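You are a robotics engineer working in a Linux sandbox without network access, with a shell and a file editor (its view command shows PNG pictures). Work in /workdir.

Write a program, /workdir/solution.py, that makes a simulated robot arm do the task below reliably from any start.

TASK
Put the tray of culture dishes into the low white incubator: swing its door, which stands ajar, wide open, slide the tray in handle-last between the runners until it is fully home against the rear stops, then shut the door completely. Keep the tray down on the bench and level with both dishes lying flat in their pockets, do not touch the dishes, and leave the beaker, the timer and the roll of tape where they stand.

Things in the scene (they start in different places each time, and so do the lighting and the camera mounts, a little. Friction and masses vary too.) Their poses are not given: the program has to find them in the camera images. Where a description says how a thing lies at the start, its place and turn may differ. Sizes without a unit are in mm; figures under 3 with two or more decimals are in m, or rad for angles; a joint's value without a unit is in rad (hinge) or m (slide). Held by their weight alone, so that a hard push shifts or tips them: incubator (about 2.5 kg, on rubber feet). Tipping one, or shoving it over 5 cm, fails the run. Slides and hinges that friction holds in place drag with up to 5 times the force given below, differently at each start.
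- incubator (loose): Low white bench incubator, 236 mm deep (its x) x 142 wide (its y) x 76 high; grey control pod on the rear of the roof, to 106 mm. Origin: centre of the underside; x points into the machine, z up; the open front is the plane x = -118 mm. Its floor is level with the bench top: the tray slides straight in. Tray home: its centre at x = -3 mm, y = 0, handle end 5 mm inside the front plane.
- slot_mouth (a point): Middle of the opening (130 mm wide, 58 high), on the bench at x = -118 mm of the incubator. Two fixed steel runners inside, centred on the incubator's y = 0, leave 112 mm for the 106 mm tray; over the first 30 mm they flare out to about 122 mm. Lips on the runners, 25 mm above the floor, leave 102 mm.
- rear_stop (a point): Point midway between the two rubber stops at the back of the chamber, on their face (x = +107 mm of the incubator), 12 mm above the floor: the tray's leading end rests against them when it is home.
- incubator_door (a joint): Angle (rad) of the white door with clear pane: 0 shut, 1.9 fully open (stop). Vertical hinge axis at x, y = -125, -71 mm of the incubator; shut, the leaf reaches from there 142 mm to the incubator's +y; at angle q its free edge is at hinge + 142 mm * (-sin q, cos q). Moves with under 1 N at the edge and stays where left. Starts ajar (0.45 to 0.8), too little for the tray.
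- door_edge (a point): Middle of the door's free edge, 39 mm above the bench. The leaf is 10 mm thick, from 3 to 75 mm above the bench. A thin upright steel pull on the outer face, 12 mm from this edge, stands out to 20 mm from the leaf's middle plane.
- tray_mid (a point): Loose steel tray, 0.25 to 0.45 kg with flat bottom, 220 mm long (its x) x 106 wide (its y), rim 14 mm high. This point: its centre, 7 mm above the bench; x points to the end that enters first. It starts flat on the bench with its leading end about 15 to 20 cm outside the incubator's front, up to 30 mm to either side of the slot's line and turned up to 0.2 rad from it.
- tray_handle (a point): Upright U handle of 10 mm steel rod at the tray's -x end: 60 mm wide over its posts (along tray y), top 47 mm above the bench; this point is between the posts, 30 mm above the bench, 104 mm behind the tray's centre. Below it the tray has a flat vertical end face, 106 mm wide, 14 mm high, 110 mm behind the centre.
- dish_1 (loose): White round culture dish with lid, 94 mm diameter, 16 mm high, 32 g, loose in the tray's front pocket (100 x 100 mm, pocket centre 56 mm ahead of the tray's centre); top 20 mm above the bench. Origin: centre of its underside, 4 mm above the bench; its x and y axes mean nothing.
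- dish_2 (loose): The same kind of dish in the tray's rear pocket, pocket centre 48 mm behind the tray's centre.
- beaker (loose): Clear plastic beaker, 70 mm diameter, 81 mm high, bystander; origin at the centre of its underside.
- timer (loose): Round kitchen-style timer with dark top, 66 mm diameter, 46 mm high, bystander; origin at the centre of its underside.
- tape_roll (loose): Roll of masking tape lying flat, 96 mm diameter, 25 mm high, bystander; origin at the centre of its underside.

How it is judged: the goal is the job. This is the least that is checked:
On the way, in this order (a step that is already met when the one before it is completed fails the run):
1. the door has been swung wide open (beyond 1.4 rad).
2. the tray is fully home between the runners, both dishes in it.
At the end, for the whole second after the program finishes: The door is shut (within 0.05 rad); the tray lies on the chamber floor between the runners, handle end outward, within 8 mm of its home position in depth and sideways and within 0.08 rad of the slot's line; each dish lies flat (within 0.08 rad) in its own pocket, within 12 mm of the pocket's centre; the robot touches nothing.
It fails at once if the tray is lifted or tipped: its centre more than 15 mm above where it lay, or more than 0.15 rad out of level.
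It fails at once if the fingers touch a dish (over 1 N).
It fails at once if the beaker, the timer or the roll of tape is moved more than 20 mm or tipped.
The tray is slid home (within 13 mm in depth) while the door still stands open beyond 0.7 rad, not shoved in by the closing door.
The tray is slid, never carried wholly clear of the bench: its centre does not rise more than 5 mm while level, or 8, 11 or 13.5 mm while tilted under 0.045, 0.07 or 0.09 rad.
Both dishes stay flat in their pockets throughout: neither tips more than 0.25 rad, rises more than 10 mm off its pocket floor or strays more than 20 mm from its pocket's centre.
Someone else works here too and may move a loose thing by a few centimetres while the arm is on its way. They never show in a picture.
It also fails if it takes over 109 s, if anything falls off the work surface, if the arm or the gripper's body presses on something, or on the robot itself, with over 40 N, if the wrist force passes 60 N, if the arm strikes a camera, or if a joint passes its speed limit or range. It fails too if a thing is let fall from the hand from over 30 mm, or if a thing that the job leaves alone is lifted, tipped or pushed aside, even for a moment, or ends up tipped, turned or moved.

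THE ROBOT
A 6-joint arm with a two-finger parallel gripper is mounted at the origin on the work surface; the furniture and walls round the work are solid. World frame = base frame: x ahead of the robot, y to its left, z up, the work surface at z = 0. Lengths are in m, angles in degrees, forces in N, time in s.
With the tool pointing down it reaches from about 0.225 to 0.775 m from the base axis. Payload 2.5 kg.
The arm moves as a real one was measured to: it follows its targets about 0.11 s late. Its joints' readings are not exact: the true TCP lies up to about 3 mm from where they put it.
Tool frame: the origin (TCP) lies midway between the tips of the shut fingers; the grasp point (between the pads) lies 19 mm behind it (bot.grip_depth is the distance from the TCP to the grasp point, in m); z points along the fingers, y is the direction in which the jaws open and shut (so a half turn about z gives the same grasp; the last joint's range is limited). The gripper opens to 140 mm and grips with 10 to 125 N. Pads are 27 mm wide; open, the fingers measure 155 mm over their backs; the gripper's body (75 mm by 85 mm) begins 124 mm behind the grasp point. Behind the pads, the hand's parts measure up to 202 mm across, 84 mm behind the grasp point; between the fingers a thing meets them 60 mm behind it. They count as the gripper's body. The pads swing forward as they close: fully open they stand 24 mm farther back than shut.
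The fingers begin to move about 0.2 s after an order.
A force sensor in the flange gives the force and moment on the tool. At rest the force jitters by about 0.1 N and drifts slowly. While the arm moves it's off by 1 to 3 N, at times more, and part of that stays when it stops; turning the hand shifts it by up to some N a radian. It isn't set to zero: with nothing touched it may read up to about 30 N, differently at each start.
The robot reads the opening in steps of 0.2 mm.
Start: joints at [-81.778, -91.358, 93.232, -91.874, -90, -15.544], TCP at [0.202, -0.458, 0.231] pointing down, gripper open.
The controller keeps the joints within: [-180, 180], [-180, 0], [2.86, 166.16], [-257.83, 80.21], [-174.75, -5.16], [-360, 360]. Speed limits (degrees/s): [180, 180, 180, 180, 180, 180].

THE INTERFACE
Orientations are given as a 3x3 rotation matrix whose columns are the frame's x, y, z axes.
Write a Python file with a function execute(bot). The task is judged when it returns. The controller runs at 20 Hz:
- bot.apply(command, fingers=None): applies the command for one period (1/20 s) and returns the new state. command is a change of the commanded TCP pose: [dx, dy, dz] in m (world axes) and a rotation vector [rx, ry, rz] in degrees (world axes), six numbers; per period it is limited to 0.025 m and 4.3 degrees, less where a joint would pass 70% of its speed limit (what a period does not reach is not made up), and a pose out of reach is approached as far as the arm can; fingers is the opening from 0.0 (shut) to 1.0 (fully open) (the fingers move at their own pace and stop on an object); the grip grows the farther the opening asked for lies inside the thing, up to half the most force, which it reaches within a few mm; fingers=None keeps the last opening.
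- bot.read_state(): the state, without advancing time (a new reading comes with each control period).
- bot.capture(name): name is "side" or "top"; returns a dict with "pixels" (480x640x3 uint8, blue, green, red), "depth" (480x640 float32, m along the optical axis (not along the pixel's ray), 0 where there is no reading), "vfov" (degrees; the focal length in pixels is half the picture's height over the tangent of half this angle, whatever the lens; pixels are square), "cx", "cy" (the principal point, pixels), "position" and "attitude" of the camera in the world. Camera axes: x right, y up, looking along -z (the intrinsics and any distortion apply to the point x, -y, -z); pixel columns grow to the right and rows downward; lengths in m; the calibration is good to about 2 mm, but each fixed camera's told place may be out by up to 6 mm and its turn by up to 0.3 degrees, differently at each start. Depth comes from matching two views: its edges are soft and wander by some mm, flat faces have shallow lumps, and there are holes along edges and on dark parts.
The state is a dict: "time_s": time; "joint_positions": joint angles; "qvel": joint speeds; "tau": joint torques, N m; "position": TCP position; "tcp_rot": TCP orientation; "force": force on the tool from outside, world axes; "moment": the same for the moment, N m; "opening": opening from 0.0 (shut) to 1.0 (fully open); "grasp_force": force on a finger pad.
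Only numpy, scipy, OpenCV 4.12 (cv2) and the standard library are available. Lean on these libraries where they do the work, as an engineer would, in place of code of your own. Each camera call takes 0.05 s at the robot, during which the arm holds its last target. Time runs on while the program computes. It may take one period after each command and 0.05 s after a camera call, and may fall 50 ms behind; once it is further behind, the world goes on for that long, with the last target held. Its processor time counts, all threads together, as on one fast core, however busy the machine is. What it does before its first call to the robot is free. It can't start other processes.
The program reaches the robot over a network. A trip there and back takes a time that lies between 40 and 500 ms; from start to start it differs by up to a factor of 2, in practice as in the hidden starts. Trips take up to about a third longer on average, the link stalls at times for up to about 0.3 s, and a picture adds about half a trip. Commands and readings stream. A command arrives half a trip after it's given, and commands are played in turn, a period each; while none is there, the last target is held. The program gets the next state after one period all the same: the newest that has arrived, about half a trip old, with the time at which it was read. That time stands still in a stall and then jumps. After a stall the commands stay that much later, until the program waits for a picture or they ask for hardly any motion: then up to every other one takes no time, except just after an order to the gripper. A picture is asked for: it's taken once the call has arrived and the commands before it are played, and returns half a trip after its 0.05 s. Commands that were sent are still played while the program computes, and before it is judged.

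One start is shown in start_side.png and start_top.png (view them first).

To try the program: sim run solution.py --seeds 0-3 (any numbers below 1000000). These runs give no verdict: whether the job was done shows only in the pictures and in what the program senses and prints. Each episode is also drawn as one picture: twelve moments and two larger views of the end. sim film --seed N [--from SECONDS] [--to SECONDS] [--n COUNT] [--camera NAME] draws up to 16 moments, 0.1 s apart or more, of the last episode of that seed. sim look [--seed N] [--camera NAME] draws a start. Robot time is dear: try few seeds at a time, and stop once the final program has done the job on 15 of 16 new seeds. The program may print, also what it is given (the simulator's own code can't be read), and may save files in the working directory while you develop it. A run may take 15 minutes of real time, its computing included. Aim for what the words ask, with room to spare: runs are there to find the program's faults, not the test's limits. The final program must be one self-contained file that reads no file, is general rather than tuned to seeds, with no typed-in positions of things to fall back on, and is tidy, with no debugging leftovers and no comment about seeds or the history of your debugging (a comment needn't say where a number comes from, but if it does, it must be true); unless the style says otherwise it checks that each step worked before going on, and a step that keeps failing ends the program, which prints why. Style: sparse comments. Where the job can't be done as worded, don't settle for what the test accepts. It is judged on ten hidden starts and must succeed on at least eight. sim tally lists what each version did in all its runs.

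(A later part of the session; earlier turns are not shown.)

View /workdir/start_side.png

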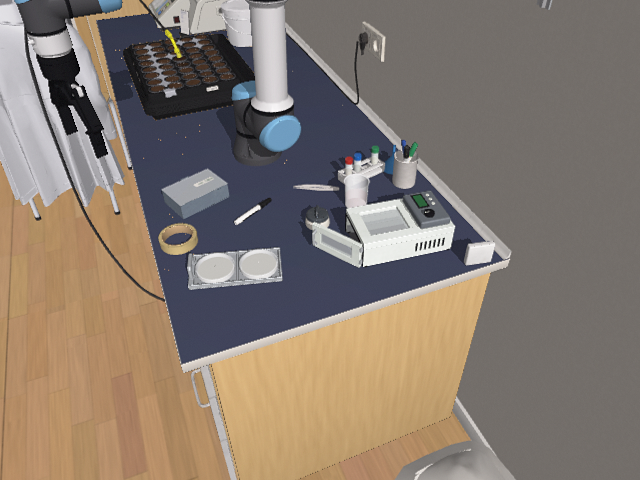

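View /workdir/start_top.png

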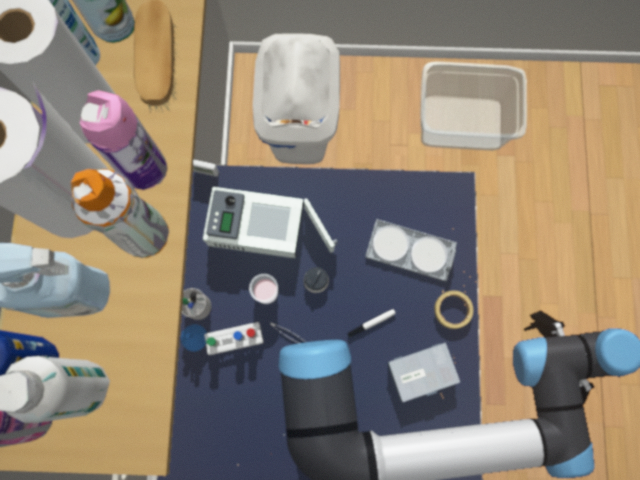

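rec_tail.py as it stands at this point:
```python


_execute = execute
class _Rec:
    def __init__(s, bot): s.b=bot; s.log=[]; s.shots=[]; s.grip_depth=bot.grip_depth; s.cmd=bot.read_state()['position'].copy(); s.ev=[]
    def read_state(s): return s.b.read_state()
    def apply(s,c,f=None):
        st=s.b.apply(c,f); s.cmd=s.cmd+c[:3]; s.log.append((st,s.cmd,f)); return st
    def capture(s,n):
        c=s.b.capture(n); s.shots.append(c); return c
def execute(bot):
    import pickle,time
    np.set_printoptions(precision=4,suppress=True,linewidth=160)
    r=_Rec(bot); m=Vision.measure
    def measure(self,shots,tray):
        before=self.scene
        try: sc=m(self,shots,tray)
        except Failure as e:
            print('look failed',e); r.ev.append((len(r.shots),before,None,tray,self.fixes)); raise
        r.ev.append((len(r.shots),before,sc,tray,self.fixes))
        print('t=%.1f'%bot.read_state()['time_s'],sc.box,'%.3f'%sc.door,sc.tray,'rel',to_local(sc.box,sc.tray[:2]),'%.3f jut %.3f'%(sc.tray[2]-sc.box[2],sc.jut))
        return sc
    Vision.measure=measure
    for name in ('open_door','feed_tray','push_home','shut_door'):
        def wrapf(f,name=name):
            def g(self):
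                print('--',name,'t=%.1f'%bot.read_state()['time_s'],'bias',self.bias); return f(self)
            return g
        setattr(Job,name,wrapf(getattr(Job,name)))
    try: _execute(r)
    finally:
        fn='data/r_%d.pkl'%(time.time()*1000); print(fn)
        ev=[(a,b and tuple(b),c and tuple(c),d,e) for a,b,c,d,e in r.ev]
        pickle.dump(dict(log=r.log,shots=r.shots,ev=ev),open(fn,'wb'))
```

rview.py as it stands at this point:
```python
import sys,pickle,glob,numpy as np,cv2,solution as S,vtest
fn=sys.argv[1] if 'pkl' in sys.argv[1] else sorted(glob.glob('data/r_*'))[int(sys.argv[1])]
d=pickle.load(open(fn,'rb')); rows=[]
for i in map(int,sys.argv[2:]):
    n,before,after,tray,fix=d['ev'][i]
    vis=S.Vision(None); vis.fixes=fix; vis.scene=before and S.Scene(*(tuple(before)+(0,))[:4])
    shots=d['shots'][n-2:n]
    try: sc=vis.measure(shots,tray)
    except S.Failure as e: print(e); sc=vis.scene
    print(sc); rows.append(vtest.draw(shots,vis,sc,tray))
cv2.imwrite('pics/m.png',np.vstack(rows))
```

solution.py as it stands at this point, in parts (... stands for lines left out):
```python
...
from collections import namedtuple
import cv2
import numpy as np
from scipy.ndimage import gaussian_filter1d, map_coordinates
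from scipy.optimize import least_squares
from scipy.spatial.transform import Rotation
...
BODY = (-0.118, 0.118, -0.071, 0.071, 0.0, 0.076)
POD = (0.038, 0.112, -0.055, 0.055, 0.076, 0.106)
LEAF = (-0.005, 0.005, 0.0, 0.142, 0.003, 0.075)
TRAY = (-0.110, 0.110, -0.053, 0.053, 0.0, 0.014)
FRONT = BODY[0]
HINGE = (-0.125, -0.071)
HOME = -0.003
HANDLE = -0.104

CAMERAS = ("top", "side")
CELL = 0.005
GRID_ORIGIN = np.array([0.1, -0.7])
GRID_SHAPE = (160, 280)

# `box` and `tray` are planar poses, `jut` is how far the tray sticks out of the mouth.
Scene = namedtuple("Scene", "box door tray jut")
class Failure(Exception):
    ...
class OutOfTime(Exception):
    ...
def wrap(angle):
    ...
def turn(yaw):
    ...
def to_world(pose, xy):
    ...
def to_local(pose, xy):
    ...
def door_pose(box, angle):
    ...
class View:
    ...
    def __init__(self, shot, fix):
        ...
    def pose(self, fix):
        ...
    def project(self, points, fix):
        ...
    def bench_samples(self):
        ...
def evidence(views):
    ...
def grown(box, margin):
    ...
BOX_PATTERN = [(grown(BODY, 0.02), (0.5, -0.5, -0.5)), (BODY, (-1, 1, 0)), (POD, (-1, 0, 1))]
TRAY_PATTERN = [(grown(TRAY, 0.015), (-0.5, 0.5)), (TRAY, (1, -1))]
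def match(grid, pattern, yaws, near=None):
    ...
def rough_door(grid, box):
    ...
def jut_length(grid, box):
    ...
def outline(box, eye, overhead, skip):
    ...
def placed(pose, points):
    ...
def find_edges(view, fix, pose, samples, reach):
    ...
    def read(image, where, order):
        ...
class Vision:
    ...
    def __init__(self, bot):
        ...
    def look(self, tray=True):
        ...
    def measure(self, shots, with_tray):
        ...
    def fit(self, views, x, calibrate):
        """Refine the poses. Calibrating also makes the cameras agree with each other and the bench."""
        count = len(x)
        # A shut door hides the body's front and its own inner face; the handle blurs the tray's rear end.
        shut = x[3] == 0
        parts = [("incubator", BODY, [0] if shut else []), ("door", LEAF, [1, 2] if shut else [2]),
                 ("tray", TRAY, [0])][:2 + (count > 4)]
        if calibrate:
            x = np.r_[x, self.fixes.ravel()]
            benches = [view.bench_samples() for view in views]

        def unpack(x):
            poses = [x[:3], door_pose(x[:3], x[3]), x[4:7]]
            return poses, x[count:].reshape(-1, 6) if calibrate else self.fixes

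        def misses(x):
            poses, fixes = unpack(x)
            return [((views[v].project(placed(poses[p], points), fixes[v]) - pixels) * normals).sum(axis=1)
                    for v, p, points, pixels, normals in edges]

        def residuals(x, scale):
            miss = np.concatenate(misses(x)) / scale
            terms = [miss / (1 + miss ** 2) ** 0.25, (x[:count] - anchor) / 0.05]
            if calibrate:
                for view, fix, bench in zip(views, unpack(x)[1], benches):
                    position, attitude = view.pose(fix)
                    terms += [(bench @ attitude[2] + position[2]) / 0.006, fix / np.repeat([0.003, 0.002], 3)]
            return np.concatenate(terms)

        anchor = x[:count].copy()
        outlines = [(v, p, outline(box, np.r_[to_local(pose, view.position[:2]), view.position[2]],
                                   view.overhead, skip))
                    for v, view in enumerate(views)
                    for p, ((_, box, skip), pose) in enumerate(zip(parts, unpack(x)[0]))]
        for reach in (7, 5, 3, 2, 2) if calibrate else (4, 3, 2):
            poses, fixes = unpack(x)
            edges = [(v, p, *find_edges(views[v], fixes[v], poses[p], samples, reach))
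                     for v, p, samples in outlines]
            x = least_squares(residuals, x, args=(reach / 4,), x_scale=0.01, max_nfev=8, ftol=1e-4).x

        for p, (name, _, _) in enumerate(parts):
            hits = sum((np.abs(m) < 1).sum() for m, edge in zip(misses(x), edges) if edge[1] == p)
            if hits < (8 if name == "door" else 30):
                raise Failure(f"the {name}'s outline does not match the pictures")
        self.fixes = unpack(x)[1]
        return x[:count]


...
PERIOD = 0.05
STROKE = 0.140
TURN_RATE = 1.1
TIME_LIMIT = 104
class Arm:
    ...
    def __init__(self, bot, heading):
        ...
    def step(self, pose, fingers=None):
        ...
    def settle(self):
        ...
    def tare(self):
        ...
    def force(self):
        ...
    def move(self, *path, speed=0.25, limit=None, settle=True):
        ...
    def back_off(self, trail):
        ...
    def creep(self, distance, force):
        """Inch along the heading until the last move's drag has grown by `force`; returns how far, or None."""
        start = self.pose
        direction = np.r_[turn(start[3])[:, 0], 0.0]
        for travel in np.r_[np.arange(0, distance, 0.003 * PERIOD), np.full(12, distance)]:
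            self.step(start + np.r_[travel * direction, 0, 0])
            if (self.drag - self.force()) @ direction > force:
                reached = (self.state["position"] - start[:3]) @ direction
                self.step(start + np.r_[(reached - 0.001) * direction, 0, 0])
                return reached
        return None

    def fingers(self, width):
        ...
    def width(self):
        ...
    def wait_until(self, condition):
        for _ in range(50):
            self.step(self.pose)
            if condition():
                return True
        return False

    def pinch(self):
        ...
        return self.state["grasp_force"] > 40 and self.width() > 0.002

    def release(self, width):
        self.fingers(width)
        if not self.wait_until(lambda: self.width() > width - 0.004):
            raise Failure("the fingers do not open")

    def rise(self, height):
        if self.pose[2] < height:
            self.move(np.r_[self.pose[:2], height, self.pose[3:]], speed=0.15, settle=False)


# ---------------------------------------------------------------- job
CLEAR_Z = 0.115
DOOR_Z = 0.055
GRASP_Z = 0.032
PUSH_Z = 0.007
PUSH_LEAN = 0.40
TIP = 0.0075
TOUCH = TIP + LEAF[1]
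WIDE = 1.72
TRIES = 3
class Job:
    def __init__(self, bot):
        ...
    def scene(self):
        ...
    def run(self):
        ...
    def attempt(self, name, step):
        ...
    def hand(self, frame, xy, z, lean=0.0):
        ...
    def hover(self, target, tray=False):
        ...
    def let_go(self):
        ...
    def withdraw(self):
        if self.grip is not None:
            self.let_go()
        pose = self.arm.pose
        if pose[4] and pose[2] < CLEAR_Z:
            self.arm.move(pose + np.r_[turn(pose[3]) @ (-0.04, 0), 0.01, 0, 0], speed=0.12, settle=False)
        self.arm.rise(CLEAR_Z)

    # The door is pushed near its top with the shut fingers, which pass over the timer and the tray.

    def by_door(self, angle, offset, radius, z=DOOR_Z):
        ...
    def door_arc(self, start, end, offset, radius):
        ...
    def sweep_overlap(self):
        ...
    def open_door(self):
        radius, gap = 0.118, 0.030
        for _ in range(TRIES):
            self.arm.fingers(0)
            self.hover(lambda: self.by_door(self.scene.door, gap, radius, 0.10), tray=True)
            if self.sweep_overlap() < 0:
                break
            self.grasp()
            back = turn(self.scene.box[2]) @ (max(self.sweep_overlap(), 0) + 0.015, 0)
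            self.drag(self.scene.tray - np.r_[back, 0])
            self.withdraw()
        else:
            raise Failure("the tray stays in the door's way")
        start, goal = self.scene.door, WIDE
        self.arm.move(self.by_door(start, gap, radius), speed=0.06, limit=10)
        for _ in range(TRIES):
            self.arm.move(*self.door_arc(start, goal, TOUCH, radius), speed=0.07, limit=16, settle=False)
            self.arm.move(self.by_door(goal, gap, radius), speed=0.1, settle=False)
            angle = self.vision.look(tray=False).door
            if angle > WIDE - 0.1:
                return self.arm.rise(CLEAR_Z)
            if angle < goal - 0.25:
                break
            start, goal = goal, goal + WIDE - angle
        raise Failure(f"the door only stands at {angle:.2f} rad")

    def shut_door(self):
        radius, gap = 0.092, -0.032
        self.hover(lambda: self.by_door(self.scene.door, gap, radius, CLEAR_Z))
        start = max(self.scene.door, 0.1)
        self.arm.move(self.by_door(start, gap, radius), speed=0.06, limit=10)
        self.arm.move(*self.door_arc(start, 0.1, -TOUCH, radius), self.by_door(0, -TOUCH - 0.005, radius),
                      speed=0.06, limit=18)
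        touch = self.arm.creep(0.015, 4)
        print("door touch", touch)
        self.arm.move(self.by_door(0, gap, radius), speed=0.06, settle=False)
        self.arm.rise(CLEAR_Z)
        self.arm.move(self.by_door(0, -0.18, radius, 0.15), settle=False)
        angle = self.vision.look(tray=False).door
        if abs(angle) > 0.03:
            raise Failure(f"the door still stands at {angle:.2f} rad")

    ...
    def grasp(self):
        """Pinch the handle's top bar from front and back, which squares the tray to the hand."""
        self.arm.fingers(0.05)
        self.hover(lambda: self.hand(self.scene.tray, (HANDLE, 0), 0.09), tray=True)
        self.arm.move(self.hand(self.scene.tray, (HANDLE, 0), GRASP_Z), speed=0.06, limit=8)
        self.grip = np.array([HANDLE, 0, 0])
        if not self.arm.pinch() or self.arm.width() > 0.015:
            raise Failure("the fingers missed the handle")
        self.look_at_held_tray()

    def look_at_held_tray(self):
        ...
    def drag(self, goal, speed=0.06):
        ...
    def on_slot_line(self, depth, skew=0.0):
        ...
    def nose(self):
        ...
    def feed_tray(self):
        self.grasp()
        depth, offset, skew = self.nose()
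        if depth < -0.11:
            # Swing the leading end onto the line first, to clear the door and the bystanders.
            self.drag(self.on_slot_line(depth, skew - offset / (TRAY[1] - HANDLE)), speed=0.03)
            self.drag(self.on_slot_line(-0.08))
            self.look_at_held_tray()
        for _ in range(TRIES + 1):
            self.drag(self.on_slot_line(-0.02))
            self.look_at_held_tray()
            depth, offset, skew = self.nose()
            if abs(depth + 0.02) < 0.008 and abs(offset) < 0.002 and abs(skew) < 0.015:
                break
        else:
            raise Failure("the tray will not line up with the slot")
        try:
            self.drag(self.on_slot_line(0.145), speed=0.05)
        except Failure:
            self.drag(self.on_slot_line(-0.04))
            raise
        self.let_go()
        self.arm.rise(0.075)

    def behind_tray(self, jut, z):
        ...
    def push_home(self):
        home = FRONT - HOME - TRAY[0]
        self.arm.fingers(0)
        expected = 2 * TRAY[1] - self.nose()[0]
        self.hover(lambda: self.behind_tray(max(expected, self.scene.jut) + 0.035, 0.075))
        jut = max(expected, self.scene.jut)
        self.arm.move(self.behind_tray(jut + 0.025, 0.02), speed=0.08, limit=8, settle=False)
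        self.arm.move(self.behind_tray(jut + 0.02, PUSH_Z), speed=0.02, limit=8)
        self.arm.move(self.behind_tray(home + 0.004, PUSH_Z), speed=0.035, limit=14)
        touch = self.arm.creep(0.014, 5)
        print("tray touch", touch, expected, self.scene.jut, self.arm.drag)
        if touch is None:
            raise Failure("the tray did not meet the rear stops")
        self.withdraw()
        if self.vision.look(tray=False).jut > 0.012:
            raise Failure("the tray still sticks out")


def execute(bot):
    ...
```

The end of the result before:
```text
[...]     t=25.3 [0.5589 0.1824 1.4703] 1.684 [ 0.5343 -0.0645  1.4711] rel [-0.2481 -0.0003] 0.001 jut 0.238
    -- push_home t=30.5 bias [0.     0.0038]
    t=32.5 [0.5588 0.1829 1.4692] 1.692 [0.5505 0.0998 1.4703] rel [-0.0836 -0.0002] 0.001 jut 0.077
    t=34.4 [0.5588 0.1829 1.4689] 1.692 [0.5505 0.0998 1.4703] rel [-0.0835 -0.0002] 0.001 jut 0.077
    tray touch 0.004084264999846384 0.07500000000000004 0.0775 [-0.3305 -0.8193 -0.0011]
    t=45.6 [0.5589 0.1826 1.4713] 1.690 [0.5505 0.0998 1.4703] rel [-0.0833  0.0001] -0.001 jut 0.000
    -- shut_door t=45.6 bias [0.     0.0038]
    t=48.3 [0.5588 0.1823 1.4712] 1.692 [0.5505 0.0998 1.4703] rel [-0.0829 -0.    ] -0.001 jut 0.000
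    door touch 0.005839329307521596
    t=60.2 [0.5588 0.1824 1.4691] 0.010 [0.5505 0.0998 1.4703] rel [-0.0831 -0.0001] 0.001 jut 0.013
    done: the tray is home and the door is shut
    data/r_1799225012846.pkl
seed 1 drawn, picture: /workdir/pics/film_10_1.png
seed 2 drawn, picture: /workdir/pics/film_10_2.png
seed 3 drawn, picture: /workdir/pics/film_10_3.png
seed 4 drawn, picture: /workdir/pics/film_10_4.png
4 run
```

```bash
cd /workdir; ls -la data; python3 - <<'E'
import cv2,numpy as np
rows=[]
for s in(1,2,3,4):
    im=cv2.imread('pics/film_10_%d.png'%s)[675:]
    rows.append(np.hstack([cv2.resize(im[160:270,170:330],None,fx=6,fy=6,interpolation=cv2.INTER_CUBIC),cv2.resize(im[170:280,880:1060],None,fx=6,fy=6,interpolation=cv2.INTER_CUBIC)]))
cv2.imwrite('pics/m.png',cv2.resize(np.vstack(rows),None,fx=.75,fy=.75,interpolation=cv2.INTER_AREA))
E
```

View /workdir/pics/m.png

```text
total 364492
drwxr-xr-x 2 agent agent     4096 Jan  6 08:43 .
drwxr-xr-x 4 agent agent     4096 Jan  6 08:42 ..
-rw-r--r-- 1 agent agent 12905078 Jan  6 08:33 g_1799224413111.pkl
-rw-r--r-- 1 agent agent 12905078 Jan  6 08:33 g_1799224413464.pkl
-rw-r--r-- 1 agent agent 12905078 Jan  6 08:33 g_1799224413787.pkl
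-rw-r--r-- 1 agent agent 12905078 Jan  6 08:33 g_1799224414023.pkl
-rw-r--r-- 1 agent agent 26126967 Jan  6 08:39 r_1799224766763.pkl
-rw-r--r-- 1 agent agent 56803063 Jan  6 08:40 r_1799224859202.pkl
-rw-r--r-- 1 agent agent 52222211 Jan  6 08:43 r_1799225011616.pkl
-rw-r--r-- 1 agent agent 52231333 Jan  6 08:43 r_1799225012846.pkl
-rw-r--r-- 1 agent agent 67108864 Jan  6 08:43 r_1799225022656.pkl
-rw-r--r-- 1 agent agent 67108864 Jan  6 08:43 r_1799225023323.pkl
```

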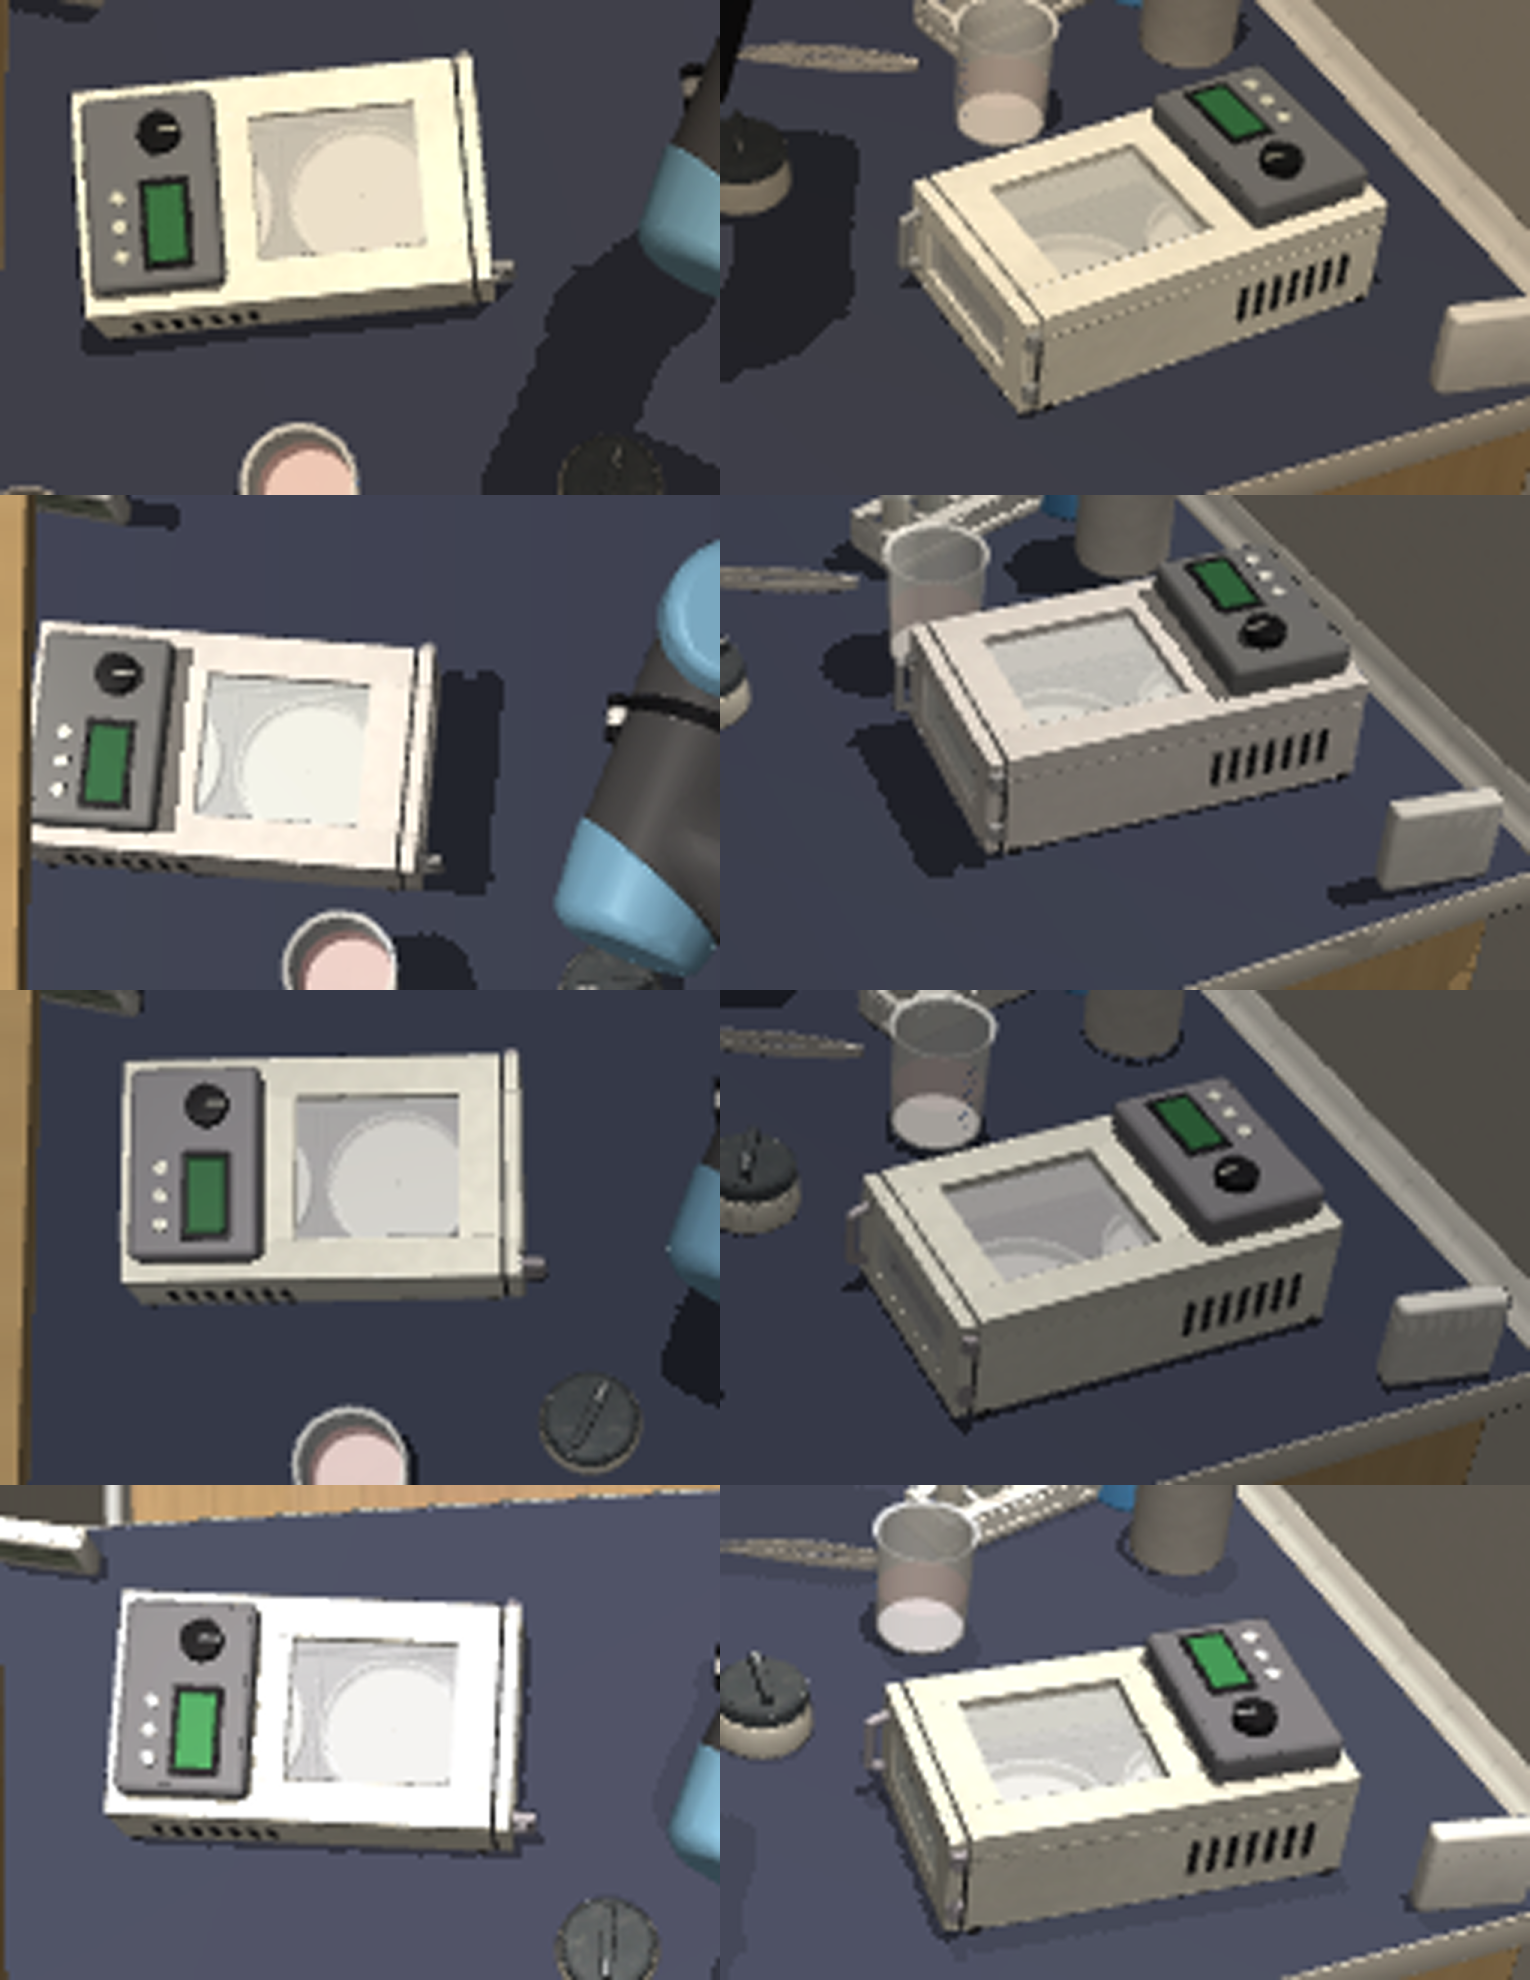

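```bash
cd /workdir; cat > salv.py <<'E'
import pickle,sys,numpy as np,solution as S,cv2,vtest
from scipy.ndimage import map_coordinates
np.set_printoptions(precision=1,suppress=True,linewidth=200)
def load(fn):
    u=pickle._Unpickler(open(fn,'rb'))
    try: return u.load()['shots']
    except Exception: return [v for v in u.memo.values() if isinstance(v,dict) and 'attitude' in v and 'pixels' in v]
rows=[]
for fn,k in(('data/r_1799225022656.pkl',11),('data/r_1799225023323.pkl',12),('data/r_1799225011616.pkl',11),('data/r_1799225012846.pkl',11)):
    sh=load(fn); vis=S.Vision(None); vis.scene=vis.measure(sh[:2],True)
    pair=sh[2*k:2*k+2]; sc=vis.measure(pair,False); print(fn,len(sh),sc.door)
    pickle.dump((sh[:2],pair),open('data/shut_%s.pk'%fn[-9:-4],'wb'))
    for shot,fix in zip(pair,vis.fixes):
        v=S.View(shot,fix); pose=S.door_pose(vis.scene.box,0)
        s=S.outline(S.LEAF,np.r_[S.to_local(pose,v.position[:2]),v.position[2]],v.overhead,[1,2])
        pts,pix,n=S.find_edges(v,fix,pose,s,3)
        print(((pix-v.project(S.placed(pose,pts),fix))*n).sum(1))
        if v.overhead:
            xs=np.arange(-0.008,0.018,0.0005); out=[]
            for r in(0.02,0.05,0.08,0.11):
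                g=np.array([[[x,y,0.0755] for x in xs] for y in np.linspace(r-.012,r+.012,9)]).reshape(-1,3)
                p=v.project(S.placed(pose,g),fix); pr=map_coordinates(v.red,[p[:,1],p[:,0]],order=1).reshape(9,-1).mean(0)
                out.append(pr[-1]-pr[18:40].min())
            print('gap darkness along the leaf',np.array(out))
    rows.append(vtest.draw(pair,vis,sc,False))
cv2.imwrite('pics/m.png',np.vstack(rows))
E
python3 salv.py
```

View /workdir/pics/m.png

```text
data/r_1799225022656.pkl 30 0.036069018408976646
[1.3 1.3 1.3 1.4 1.4 1.5 1.4 1.5 1.5 1.5 1.5 1.6 1.5 1.5 1.5 1.6 1.6 1.5 1.1]
gap darkness along the leaf [19.8 17.2 17.4 18.1]
[ 3.2  3.1  2.8  0.9  0.  -0.1  0.3  0.2  0.3  0.2  0.3  0.1  0.3  0.2  0.4  0.3  0.3  0.3  0.2  0.3  0.2  0.3  0.3  0.2  0.3]
data/r_1799225023323.pkl 30 0.0335326791086183
[1.2 1.3 1.3 1.5 1.5 1.4 1.4 1.4 1.4 1.3 1.4 1.5 1.5 1.5 1.4 1.4 1.3 1.2 1. ]
gap darkness along the leaf [28.4 19.7 14.2 11.7]
[ 1.1  0.2 -1.   0.1  0.3  0.4  0.4  0.3  0.3  0.3  0.4  0.3  0.3  0.3  0.3  0.1  0.4  0.4  0.5]
data/r_1799225011616.pkl 24 0.004338253304796245
[ 0.1  0.1  0.2  0.5  0.6  0.7  0.7  0.6  0.6  0.6  0.6  0.6  0.6  0.6  0.5  0.5  0.3 -0.1 -0.4]
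gap darkness along the leaf [18.1 12.7 12.5 14.3]
[ 2.9  3.2  3.2  3.1 -0.4 -0.1 -0.  -0.1 -0.2 -0.2 -0.1 -0.  -0.1 -0.2 -0.3 -0.4 -0.4 -0.3 -0.2 -0.1 -0.3 -0.4 -0.4]
data/r_1799225012846.pkl 24 0.010129825479495603
[0.6 0.6 0.7 0.8 0.9 1.1 1.1 1.  0.9 0.8 0.9 0.9 0.9 0.9 0.9 0.8 0.6 0.5 0.1]
gap darkness along the leaf [32.9 21.4 27.8 24.5]
[ 0.8 -1.4 -0.  -0.2  0.  -0.1 -0.  -0.1 -0.3 -0.1 -0.1 -0.2 -0.1 -0.4 -0.1 -0.1 -0.3 -0.2 -0.2 -0.3 -0.7]
```

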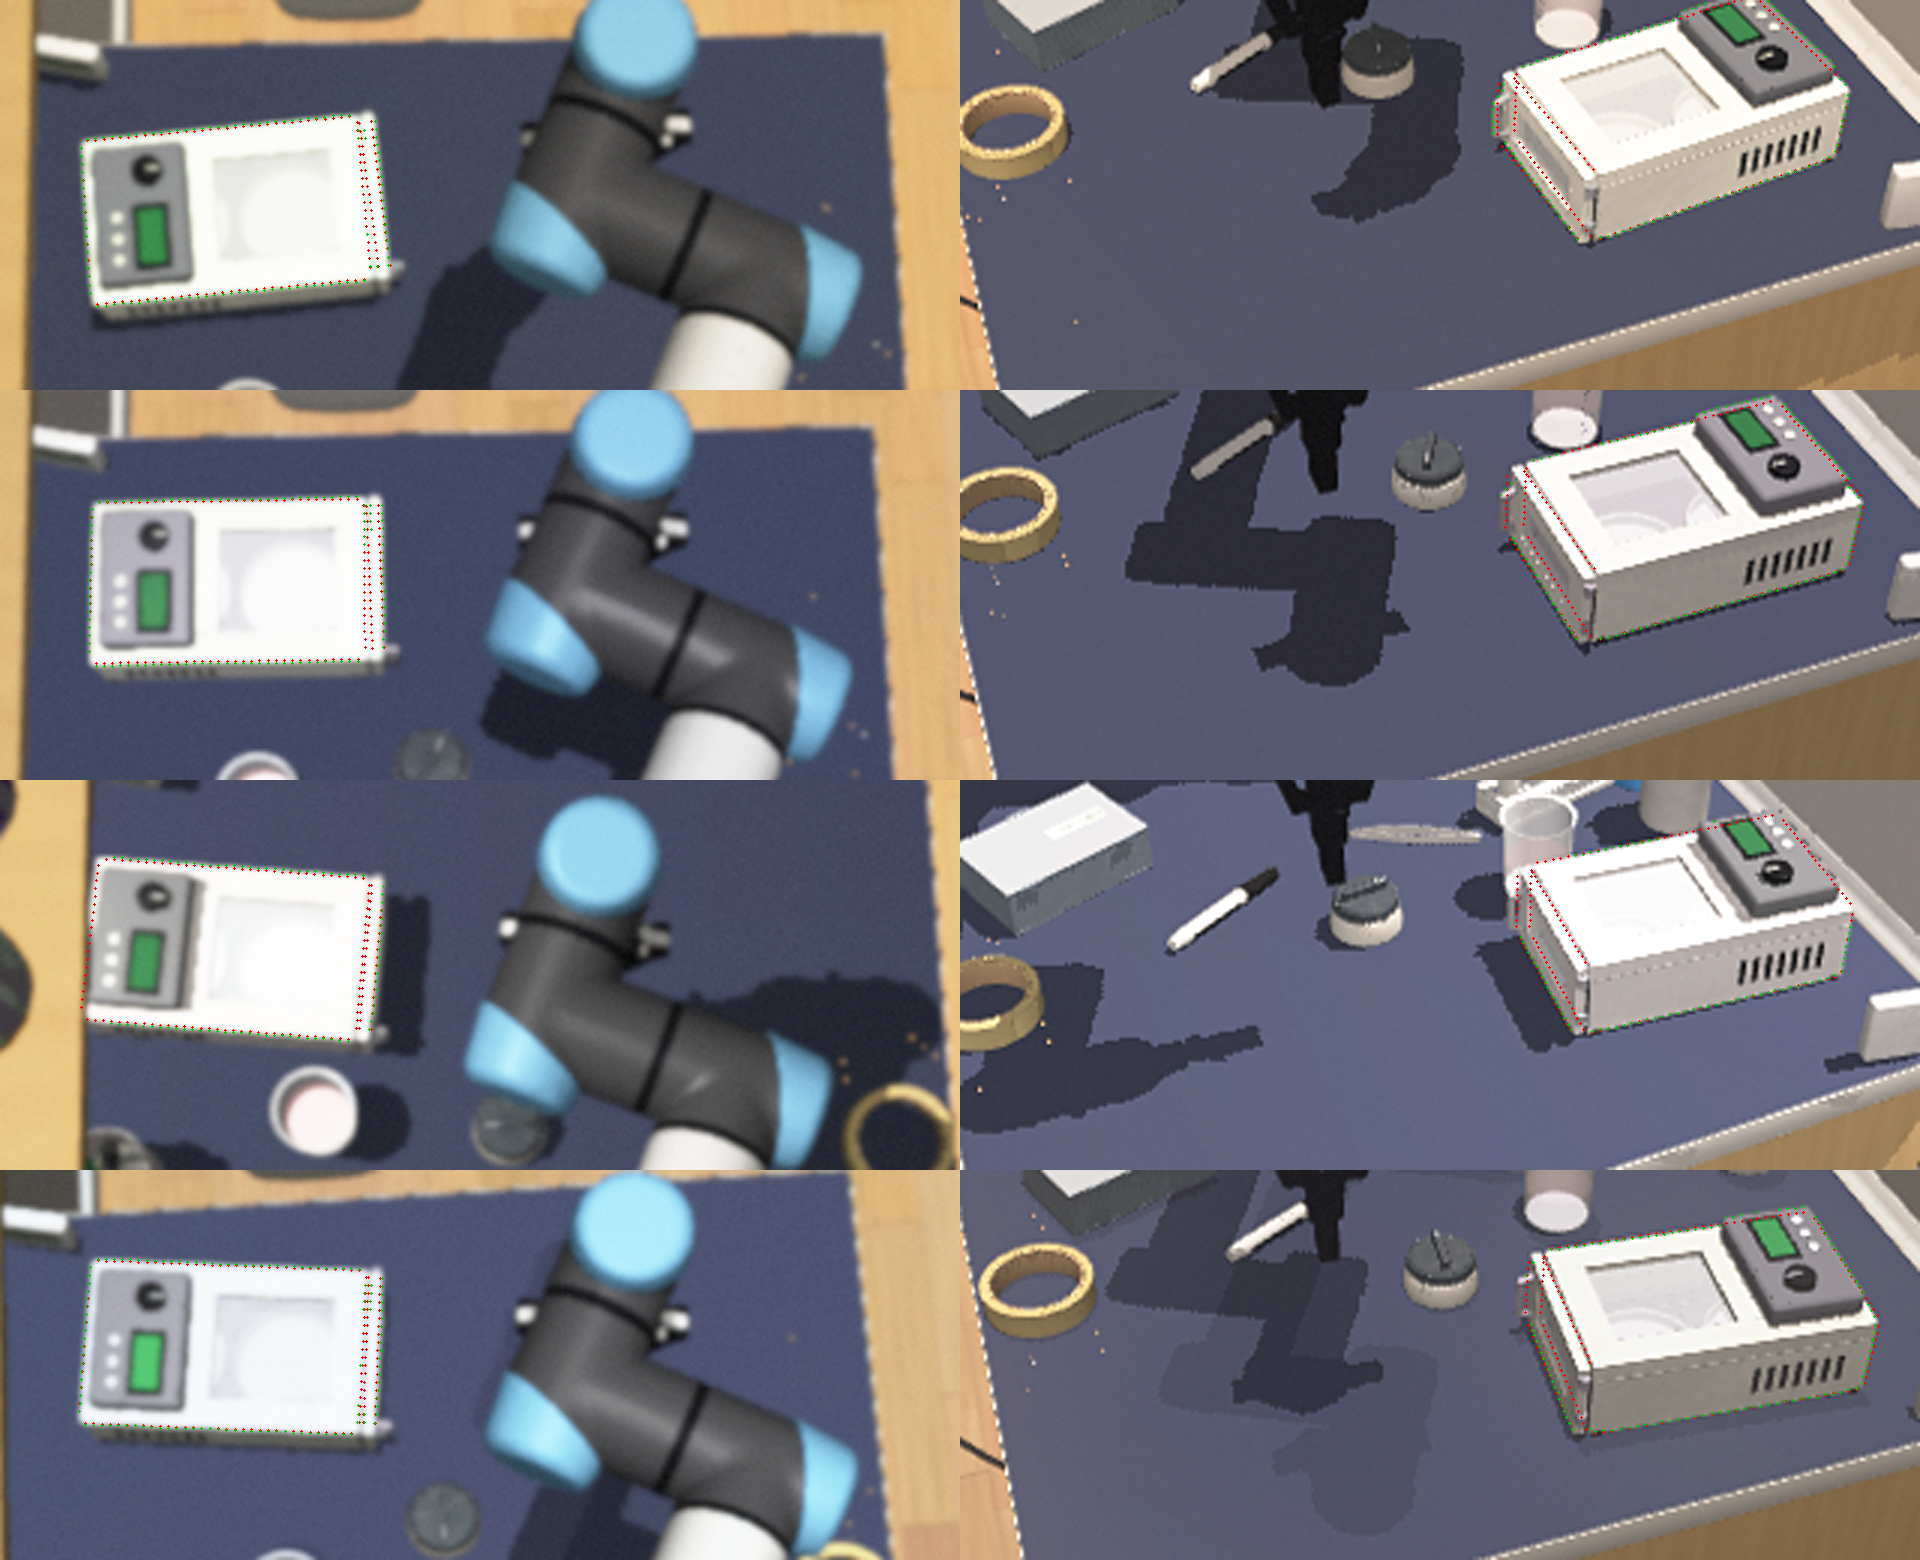

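```bash
cd /workdir; python3 - <<'E'
s=open('solution.py').read()
def rep(a,b):
    global s
    assert s.count(a)==1,(a,s.count(a))
    s=s.replace(a,b)
rep('''        # A shut door hides the body's front and its own inner face; the handle blurs the tray's rear end.
''','''        # Faces left out: those that a shut door, its pull, the hinge or the tray's handle obscure.
''')
rep("[1, 2] if shut else [2]","[1, 2, 3] if shut else [2]")
rep('''            return [((views[v].project(placed(poses[p], points), fixes[v]) - pixels) * normals).sum(axis=1)
                    for v, p, points, pixels, normals in edges]
''','''            result = []
            for v, p, points, pixels, normals in edges:
                miss = ((views[v].project(placed(poses[p], points), fixes[v]) - pixels) * normals).sum(axis=1)
                if shut and p == 1 and views[v].overhead and len(miss):
                    miss -= miss.mean()  # a sliver of the door's face shifts this edge; only its slant counts
                result.append(miss)
            return result
''')
rep('''    def rise(self''','''    def lower(self, height, past):
        """Go down, slowly enough to stop in time should the fingers land on a top at height `past`."""
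        for z, speed, settle in (past + 0.005, 0.08, False), (past - 0.005, 0.008, True), (height, 0.05, True):
            self.move(np.r_[self.pose[:2], z, self.pose[3:]], speed=speed, limit=6, settle=settle)

    def rise(self''')
rep("self.by_door(self.scene.door, gap, radius, 0.10), tray=True)","self.by_door(self.scene.door, gap, radius, 0.092), tray=True)")
rep('''                break
            self.grasp()
''','''                break
            self.arm.rise(CLEAR_Z)
            self.grasp()
''')
rep('''        self.arm.move(self.by_door(start, gap, radius), speed=0.06, limit=10)
        for''','''        self.arm.lower(DOOR_Z, past=LEAF[5])
        for''')
rep('''        self.arm.move(self.by_door(start, gap, radius), speed=0.06, limit=10)
''','''        self.arm.lower(DOOR_Z, past=LEAF[5])
''')
rep('''        start = max(self.scene.door, 0.1)
''','')
rep('''        self.arm.move(*self.door_arc(start, 0.1, -TOUCH, radius), self.by_door(0, -TOUCH - 0.005, radius),
                      speed=0.06, limit=18)
        touch = self.arm.creep(0.015, 4)
        print("door touch", touch)
''','''        arc = self.door_arc(max(self.scene.door, 0.1), 0.1, -TOUCH, radius)
        self.arm.move(*arc, self.by_door(0, -TOUCH - 0.005, radius), speed=0.06, limit=18)
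        stopped = self.arm.creep(0.015, 4)
''')
rep('''        if abs(angle) > 0.03:
            raise Failure(f"the door still stands at {angle:.2f} rad")
''','''        if not stopped:
            raise Failure("the door did not meet its stop")
        if angle > 0.035:
            raise Failure(f"the door still stands at {angle:.2f} rad")
''')
rep('''(HANDLE, 0), 0.09), tray=True)
        self.arm.move(self.hand(self.scene.tray, (HANDLE, 0), GRASP_Z), speed=0.06, limit=8)
''','''(HANDLE, 0), 0.07), tray=True)
        self.arm.lower(GRASP_Z, past=HANDLE_TOP)
''')
rep("HANDLE = -0.104\n","HANDLE = -0.104\nHANDLE_TOP = 0.047\n")
rep('''        self.let_go()
        self.arm.rise(0.075)
''','''        self.let_go()
        self.arm.rise(0.075)
        self.vision.scene = self.scene._replace(jut=2 * TRAY[1] - self.nose()[0])
''')
rep('''        expected = 2 * TRAY[1] - self.nose()[0]
''','''        expected = self.scene.jut
''')
rep("PUSH_Z), speed=0.02, limit=8)","PUSH_Z), speed=0.01, limit=6)")
rep('''        touch = self.arm.creep(0.014, 5)
        print("tray touch", touch, expected, self.scene.jut, self.arm.drag)
        if touch is None:
''','''        if not self.arm.creep(0.015, 5):
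''')
rep("home + 0.004","home + 0.005")
rep('''grown by `force`; returns how far, or None."""''','''grown by `force`; returns whether it did."""''')
rep('''                return reached
        return None
''','''                return True
        return False
''')
open('solution.py','w').write(s)
s=open('rec_tail.py').read()
rep("s.shots.append(c); return c","s.shots.append(dict(c,depth=c['depth'].astype(np.float16)) if len(s.shots)<38 else None); return c")
rep("    try: _execute(r)\n","""    cr=Arm.creep
    def creep(self,d,f):
        p=self.pose.copy(); ok=cr(self,d,f); print('creep',ok,'%.1f mm'%(1000*np.linalg.norm(self.pose[:2]-p[:2])+1),'drag',self.drag); return ok
    Arm.creep=creep
    dr=Job.drag
    def drag(self,g,speed=0.06):
        dr(self,g,speed); print('   drag F',self.arm.drag.round(1),self.arm.force().round(1))
    Job.drag=drag
    try: _execute(r)
""")
open('rec_tail.py','w').write(s)
E
sed -i "s/shots=d\['shots'\]\[n-2:n\]/shots=[dict(c,depth=c['depth'].astype(np.float32)) for c in d['shots'][n-2:n]]/" rview.py
python3 salv.py | grep data; python3 rview.py data/r_1799224859202.pkl 8 9 10 | cut -c1-90;  rm data/r_1799225022656.pkl data/r_1799225023323.pkl
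cat solution.py rec_tail.py > dev.py; sim run dev.py --seeds 5-8
```

```text
data/r_1799225022656.pkl 30 0.010079410814272782
data/r_1799225023323.pkl 30 0.015757088729709035
data/r_1799225011616.pkl 24 -0.0018196195113058691
data/r_1799225012846.pkl 24 -0.0015333575853011601
Scene(box=array([0.5201, 0.2653, 1.4583]), door=np.float64(-0.007923186856577502), tray=ar
Scene(box=array([0.52  , 0.2651, 1.4597]), door=np.float64(-0.012068155499861651), tray=ar
Scene(box=array([0.52  , 0.2652, 1.4603]), door=np.float64(-0.010312455357907042), tray=ar
seed 5: ran (85.35 s, 1.52 s of it while the program computed)
  peaks (forces smoothed over 0.04 s; joint_speed as a share of its limit): {'wrist_N': 10.75, 'joint_speed': 0.39}
  printed:
    t=0.9 [0.5579 0.2408 1.5144] 0.453 [ 0.5387 -0.169   1.3281] rel [-0.4103 -0.0039] -0.186 jut 0.000
    -- open_door t=0.9 bias [0. 0.]
    t=4.6 [0.558  0.2418 1.5163] 0.461 [ 0.539  -0.1691  1.324 ] rel [-0.4113 -0.0034] -0.192 jut 0.000
    trying to open the door: the hand met something at [ 0.597 -0.003  0.055]
    -- open_door t=12.8 bias [0. 0.]
    t=14.8 [0.558  0.2421 1.513 ] 1.633 [ 0.539  -0.1691  1.3239] rel [-0.4116 -0.0048] -0.189 jut 0.000
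    t=16.9 [0.5578 0.2409 1.5143] 1.639 [ 0.5386 -0.1694  1.3267] rel [-0.4108 -0.0039] -0.188 jut 0.000
    t=22.8 [0.5578 0.2407 1.5142] 1.693 [ 0.5386 -0.1694  1.3267] rel [-0.4105 -0.004 ] -0.188 jut 0.000
    -- feed_tray t=23.6 bias [0. 0.]
    t=26.4 [0.5578 0.2411 1.5147] 1.685 [ 0.5384 -0.1689  1.3244] rel [-0.4105 -0.0036] -0.190 jut 0.000
    t=31.8 [0.5578 0.2408 1.5134] 1.688 [ 0.5394 -0.1714  1.3203] rel [-0.4126 -0.0052] -0.193 jut 0.000
       drag F [-0.2  0.3  3.5] [-1.8 -0.7  3. ]
       drag F [-3.  -2.7  1.8] [-3.3 -2.4  2. ]
    t=35.7 [0.5578 0.2409 1.5143] 1.685 [ 0.5405 -0.0662  1.5175] rel [-0.3076 -0.    ] 0.003 jut 0.247
       drag F [-3.2 -2.6  1.8] [-3.8 -2.6  2.1]
    t=38.1 [0.5578 0.241  1.5142] 1.684 [ 0.5439 -0.0069  1.5122] rel [-0.2484 -0.0001] -0.002 jut 0.230
       drag F [-3.  -2.7  2.2] [-3.2 -2.4  2.1]
    -- push_home t=43.2 bias [0.0005 0.0018]
    t=44.6 [0.5579 0.2419 1.5114] 1.689 [0.5532 0.1582 1.5142] rel [-0.0838 -0.0002] 0.003 jut 0.077
    creep True 5.9 mm drag [-0.4403 -1.3461  0.0422]
    t=56.8 [0.5578 0.2407 1.5158] 1.684 [0.5532 0.1582 1.5142] rel [-0.0826  0.0001] -0.002 jut 0.000
    -- shut_door t=56.8 bias [0.0005 0.0018]
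    t=59.5 [0.5577 0.2408 1.5165] 1.684 [0.5532 0.1582 1.5142] rel [-0.0827  0.0001] -0.002 jut 0.000
    trying to shut the door: the hand met something at [0.546 0.062 0.055]
    -- shut_door t=67.9 bias [0.0005 0.0018]
    t=69.9 [0.5577 0.2406 1.5158] 0.341 [0.5532 0.1582 1.5142] rel [-0.0826  0.    ] -0.002 jut 0.000
    t=72.1 [0.5579 0.2413 1.5161] 0.355 [0.5532 0.1582 1.5142] rel [-0.0833  0.0002] -0.002 jut 0.000
    creep True 6.6 mm drag [ 1.8891 -0.5707 -0.3767]
    t=83.9 [0.5578 0.2418 1.514 ] -0.008 [0.5532 0.1582 1.5142] rel [-0.0837 -0.0001] 0.000 jut 0.013
    done: the tray is home and the door is shut
    data/r_1799225196874.pkl
seed 6: ran (61.49 s, 1.07 s of it while the program computed)
  peaks (forces smoothed over 0.04 s; joint_speed as a share of its limit): {'wrist_N': 9.73, 'joint_speed': 0.34}
  printed:
    t=0.8 [0.5338 0.2319 1.5362] 0.790 [ 0.5071 -0.1699  1.6045] rel [-0.4024  0.0128] 0.068 jut 0.000
    -- open_door t=0.8 bias [0. 0.]
    t=4.4 [0.5338 0.2324 1.5357] 0.792 [ 0.5071 -0.17    1.6059] rel [-0.403   0.0125] 0.070 jut 0.000
    t=11.5 [0.5337 0.2319 1.5342] 1.705 [ 0.5071 -0.17    1.6059] rel [-0.4026  0.0118] 0.072 jut 0.000
    -- feed_tray t=12.2 bias [0. 0.]
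    t=14.9 [0.5337 0.2319 1.5339] 1.705 [ 0.5072 -0.1699  1.6047] rel [-0.4025  0.0117] 0.071 jut 0.000
    t=20.1 [0.5337 0.2319 1.5341] 1.705 [ 0.5073 -0.1685  1.6037] rel [-0.4011  0.0116] 0.070 jut 0.000
       drag F [-0.6  0.   3.2] [-1.1 -0.8  2.9]
       drag F [-0.6 -1.9  1.7] [-0.4 -2.3  2.3]
    t=23.8 [0.5337 0.2318 1.5339] 1.703 [ 0.5228 -0.0765  1.527 ] rel [-0.3085 -0.0005] -0.007 jut 0.247
       drag F [-0.4 -1.8  1.7] [-0.1 -1.2  1.8]
    t=26.0 [0.5337 0.2318 1.5334] 1.704 [ 0.5247 -0.0161  1.5339] rel [-0.2481 -0.0002] 0.000 jut 0.238
       drag F [-0.3 -1.8  1.6] [-0.7 -1.9  2.5]
    -- push_home t=31.0 bias [ 0.0001 -0.0007]
    t=32.5 [0.5337 0.2325 1.5326] 1.706 [0.5306 0.1489 1.5334] rel [-0.0837 -0.0001] 0.001 jut 0.077
    creep True 5.1 mm drag [-0.2595 -0.9136  0.0822]
    t=44.1 [0.5337 0.232  1.5338] 1.705 [0.5306 0.1489 1.5334] rel [-0.0832 -0.    ] -0.000 jut 0.000
    -- shut_door t=44.1 bias [ 0.0001 -0.0007]
    t=46.6 [0.5336 0.2318 1.5335] 1.708 [0.5306 0.1489 1.5334] rel [-0.083  -0.0001] -0.000 jut 0.000
    creep True 6.1 mm drag [-11.9888  -1.9295   1.3277]
    t=60.0 [0.5336 0.2324 1.5351] -0.005 [0.5306 0.1489 1.5334] rel [-0.0836  0.    ] -0.002 jut 0.015
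    done: the tray is home and the door is shut
    data/r_1799225179047.pkl
seed 7: ran (63.49 s, 1.05 s of it while the program computed)
  peaks (forces smoothed over 0.04 s; joint_speed as a share of its limit): {'wrist_N': 7.74, 'joint_speed': 0.34}
  printed:
    t=0.9 [0.5583 0.262  1.5025] 0.546 [ 0.5604 -0.1329  1.6206] rel [-0.3938 -0.029 ] 0.118 jut 0.000
    -- open_door t=0.9 bias [0. 0.]
    t=4.6 [0.5585 0.2642 1.5025] 0.571 [ 0.5607 -0.1329  1.6163] rel [-0.3961 -0.0294] 0.114 jut 0.000
    t=12.6 [0.5582 0.262  1.5039] 1.700 [ 0.5607 -0.1329  1.6163] rel [-0.3939 -0.0289] 0.112 jut 0.000
    -- feed_tray t=13.4 bias [0. 0.]
    t=15.9 [0.5583 0.2619 1.502 ] 1.697 [ 0.5605 -0.1329  1.622 ] rel [-0.3937 -0.0293] 0.120 jut 0.000
    t=21.4 [0.5583 0.2619 1.5018] 1.698 [ 0.5609 -0.1321  1.6244] rel [-0.3928 -0.0297] 0.123 jut 0.000
       drag F [-0.5  0.2  3.2] [ 0.1 -0.6  1.9]
       drag F [ 1.3 -1.6  0.7] [ 1.7 -1.5  1.5]
    t=25.0 [0.5584 0.2618 1.5009] 1.699 [ 0.5374 -0.0454  1.5042] rel [-0.308  -0.0004] 0.003 jut 0.247
       drag F [ 1.3 -1.8  1.3] [ 1.7 -1.8  1.6]
    t=27.2 [0.5584 0.2619 1.5017] 1.699 [0.5406 0.0146 1.4955] rel [-0.248   0.0006] -0.006 jut 0.233
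       drag F [ 1.4 -1.5  1.9] [ 1.6 -1.8  1.7]
    -- push_home t=32.3 bias [ 0.     -0.0009]
    t=33.6 [0.5585 0.2634 1.4996] 1.700 [0.5526 0.1791 1.5017] rel [-0.0845 -0.0002] 0.002 jut 0.080
    creep True 5.5 mm drag [ 0.1779 -1.4793  0.0983]
    t=45.6 [0.5582 0.2619 1.5025] 1.696 [0.5526 0.1791 1.5017] rel [-0.083  -0.0001] -0.001 jut 0.000
    -- shut_door t=45.6 bias [ 0.     -0.0009]
    t=48.0 [0.5582 0.2617 1.5025] 1.702 [0.5526 0.1791 1.5017] rel [-0.0828 -0.0001] -0.001 jut 0.000
    creep True 7.3 mm drag [  9.9274 -10.8427   0.6011]
    t=62.0 [0.5582 0.2632 1.5016] 0.004 [0.5526 0.1791 1.5017] rel [-0.0843 -0.0002] 0.000 jut 0.013
    done: the tray is home and the door is shut
    data/r_1799225182878.pkl
seed 8: ran (65.03 s, 1.12 s of it while the program computed)
  peaks (forces smoothed over 0.04 s; joint_speed as a share of its limit): {'wrist_N': 11.29, 'joint_speed': 0.33}
  printed:
    t=1.0 [0.5    0.2469 1.6176] 0.748 [ 0.521  -0.1629  1.4542] rel [-0.4104 -0.0018] -0.163 jut 0.000
    -- open_door t=1.0 bias [0. 0.]
    t=4.7 [0.4999 0.2472 1.6182] 0.749 [ 0.521  -0.1629  1.4538] rel [-0.4106 -0.0016] -0.164 jut 0.000
    t=12.2 [0.4999 0.247  1.6162] 1.677 [ 0.521  -0.1629  1.4538] rel [-0.4104 -0.0024] -0.162 jut 0.000
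    -- feed_tray t=13.0 bias [0. 0.]
    t=15.9 [0.4999 0.2472 1.6162] 1.675 [ 0.5212 -0.1629  1.4564] rel [-0.4106 -0.0027] -0.160 jut 0.000
    t=21.3 [0.4999 0.2472 1.616 ] 1.675 [ 0.5213 -0.1679  1.4513] rel [-0.4156 -0.0026] -0.165 jut 0.000
       drag F [-0.9  0.6  3.4] [ 0.9 -1.2  3. ]
       drag F [ 1.1 -2.6  2. ] [ 1.8 -2.5  2.3]
    t=25.3 [0.4999 0.2469 1.6164] 1.672 [ 0.5145 -0.0587  1.6128] rel [-0.306  -0.0006] -0.004 jut 0.247
       drag F [ 1.9 -2.4  2.1] [ 1.2 -2.9  2.4]
    t=27.8 [0.5    0.2469 1.6156] 1.673 [ 0.5114 -0.001   1.6166] rel [-0.2481 -0.0003] 0.001 jut 0.242
       drag F [ 1.5 -2.6  2.1] [ 1.9 -1.9  2.4]
    -- push_home t=32.9 bias [0.0007 0.0033]
    t=34.3 [0.4998 0.2486 1.6143] 1.676 [0.5037 0.164  1.6156] rel [-0.0847 -0.0002] 0.001 jut 0.080
    creep True 5.7 mm drag [-0.3369 -0.9677 -0.121 ]
    t=46.5 [0.4998 0.2473 1.6167] 1.674 [0.5037 0.164  1.6156] rel [-0.0834 -0.0001] -0.001 jut 0.000
    -- shut_door t=46.5 bias [0.0007 0.0033]
    t=49.0 [0.4998 0.2467 1.6169] 1.679 [0.5037 0.164  1.6156] rel [-0.0828 -0.0001] -0.001 jut 0.000
    creep True 7.8 mm drag [-2.8019  8.9087  0.5423]
    t=63.5 [0.4998 0.2474 1.6157] -0.000 [0.5037 0.164  1.6156] rel [-0.0835 -0.0002] -0.000 jut 0.010
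    done: the tray is home and the door is shut
    data/r_1799225189206.pkl
seed 5 drawn, picture: /workdir/pics/film_14_5.png
seed 6 drawn, picture: /workdir/pics/film_14_6.png
seed 7 drawn, picture: /workdir/pics/film_14_7.png
seed 8 drawn, picture: /workdir/pics/film_14_8.png
4 run
```

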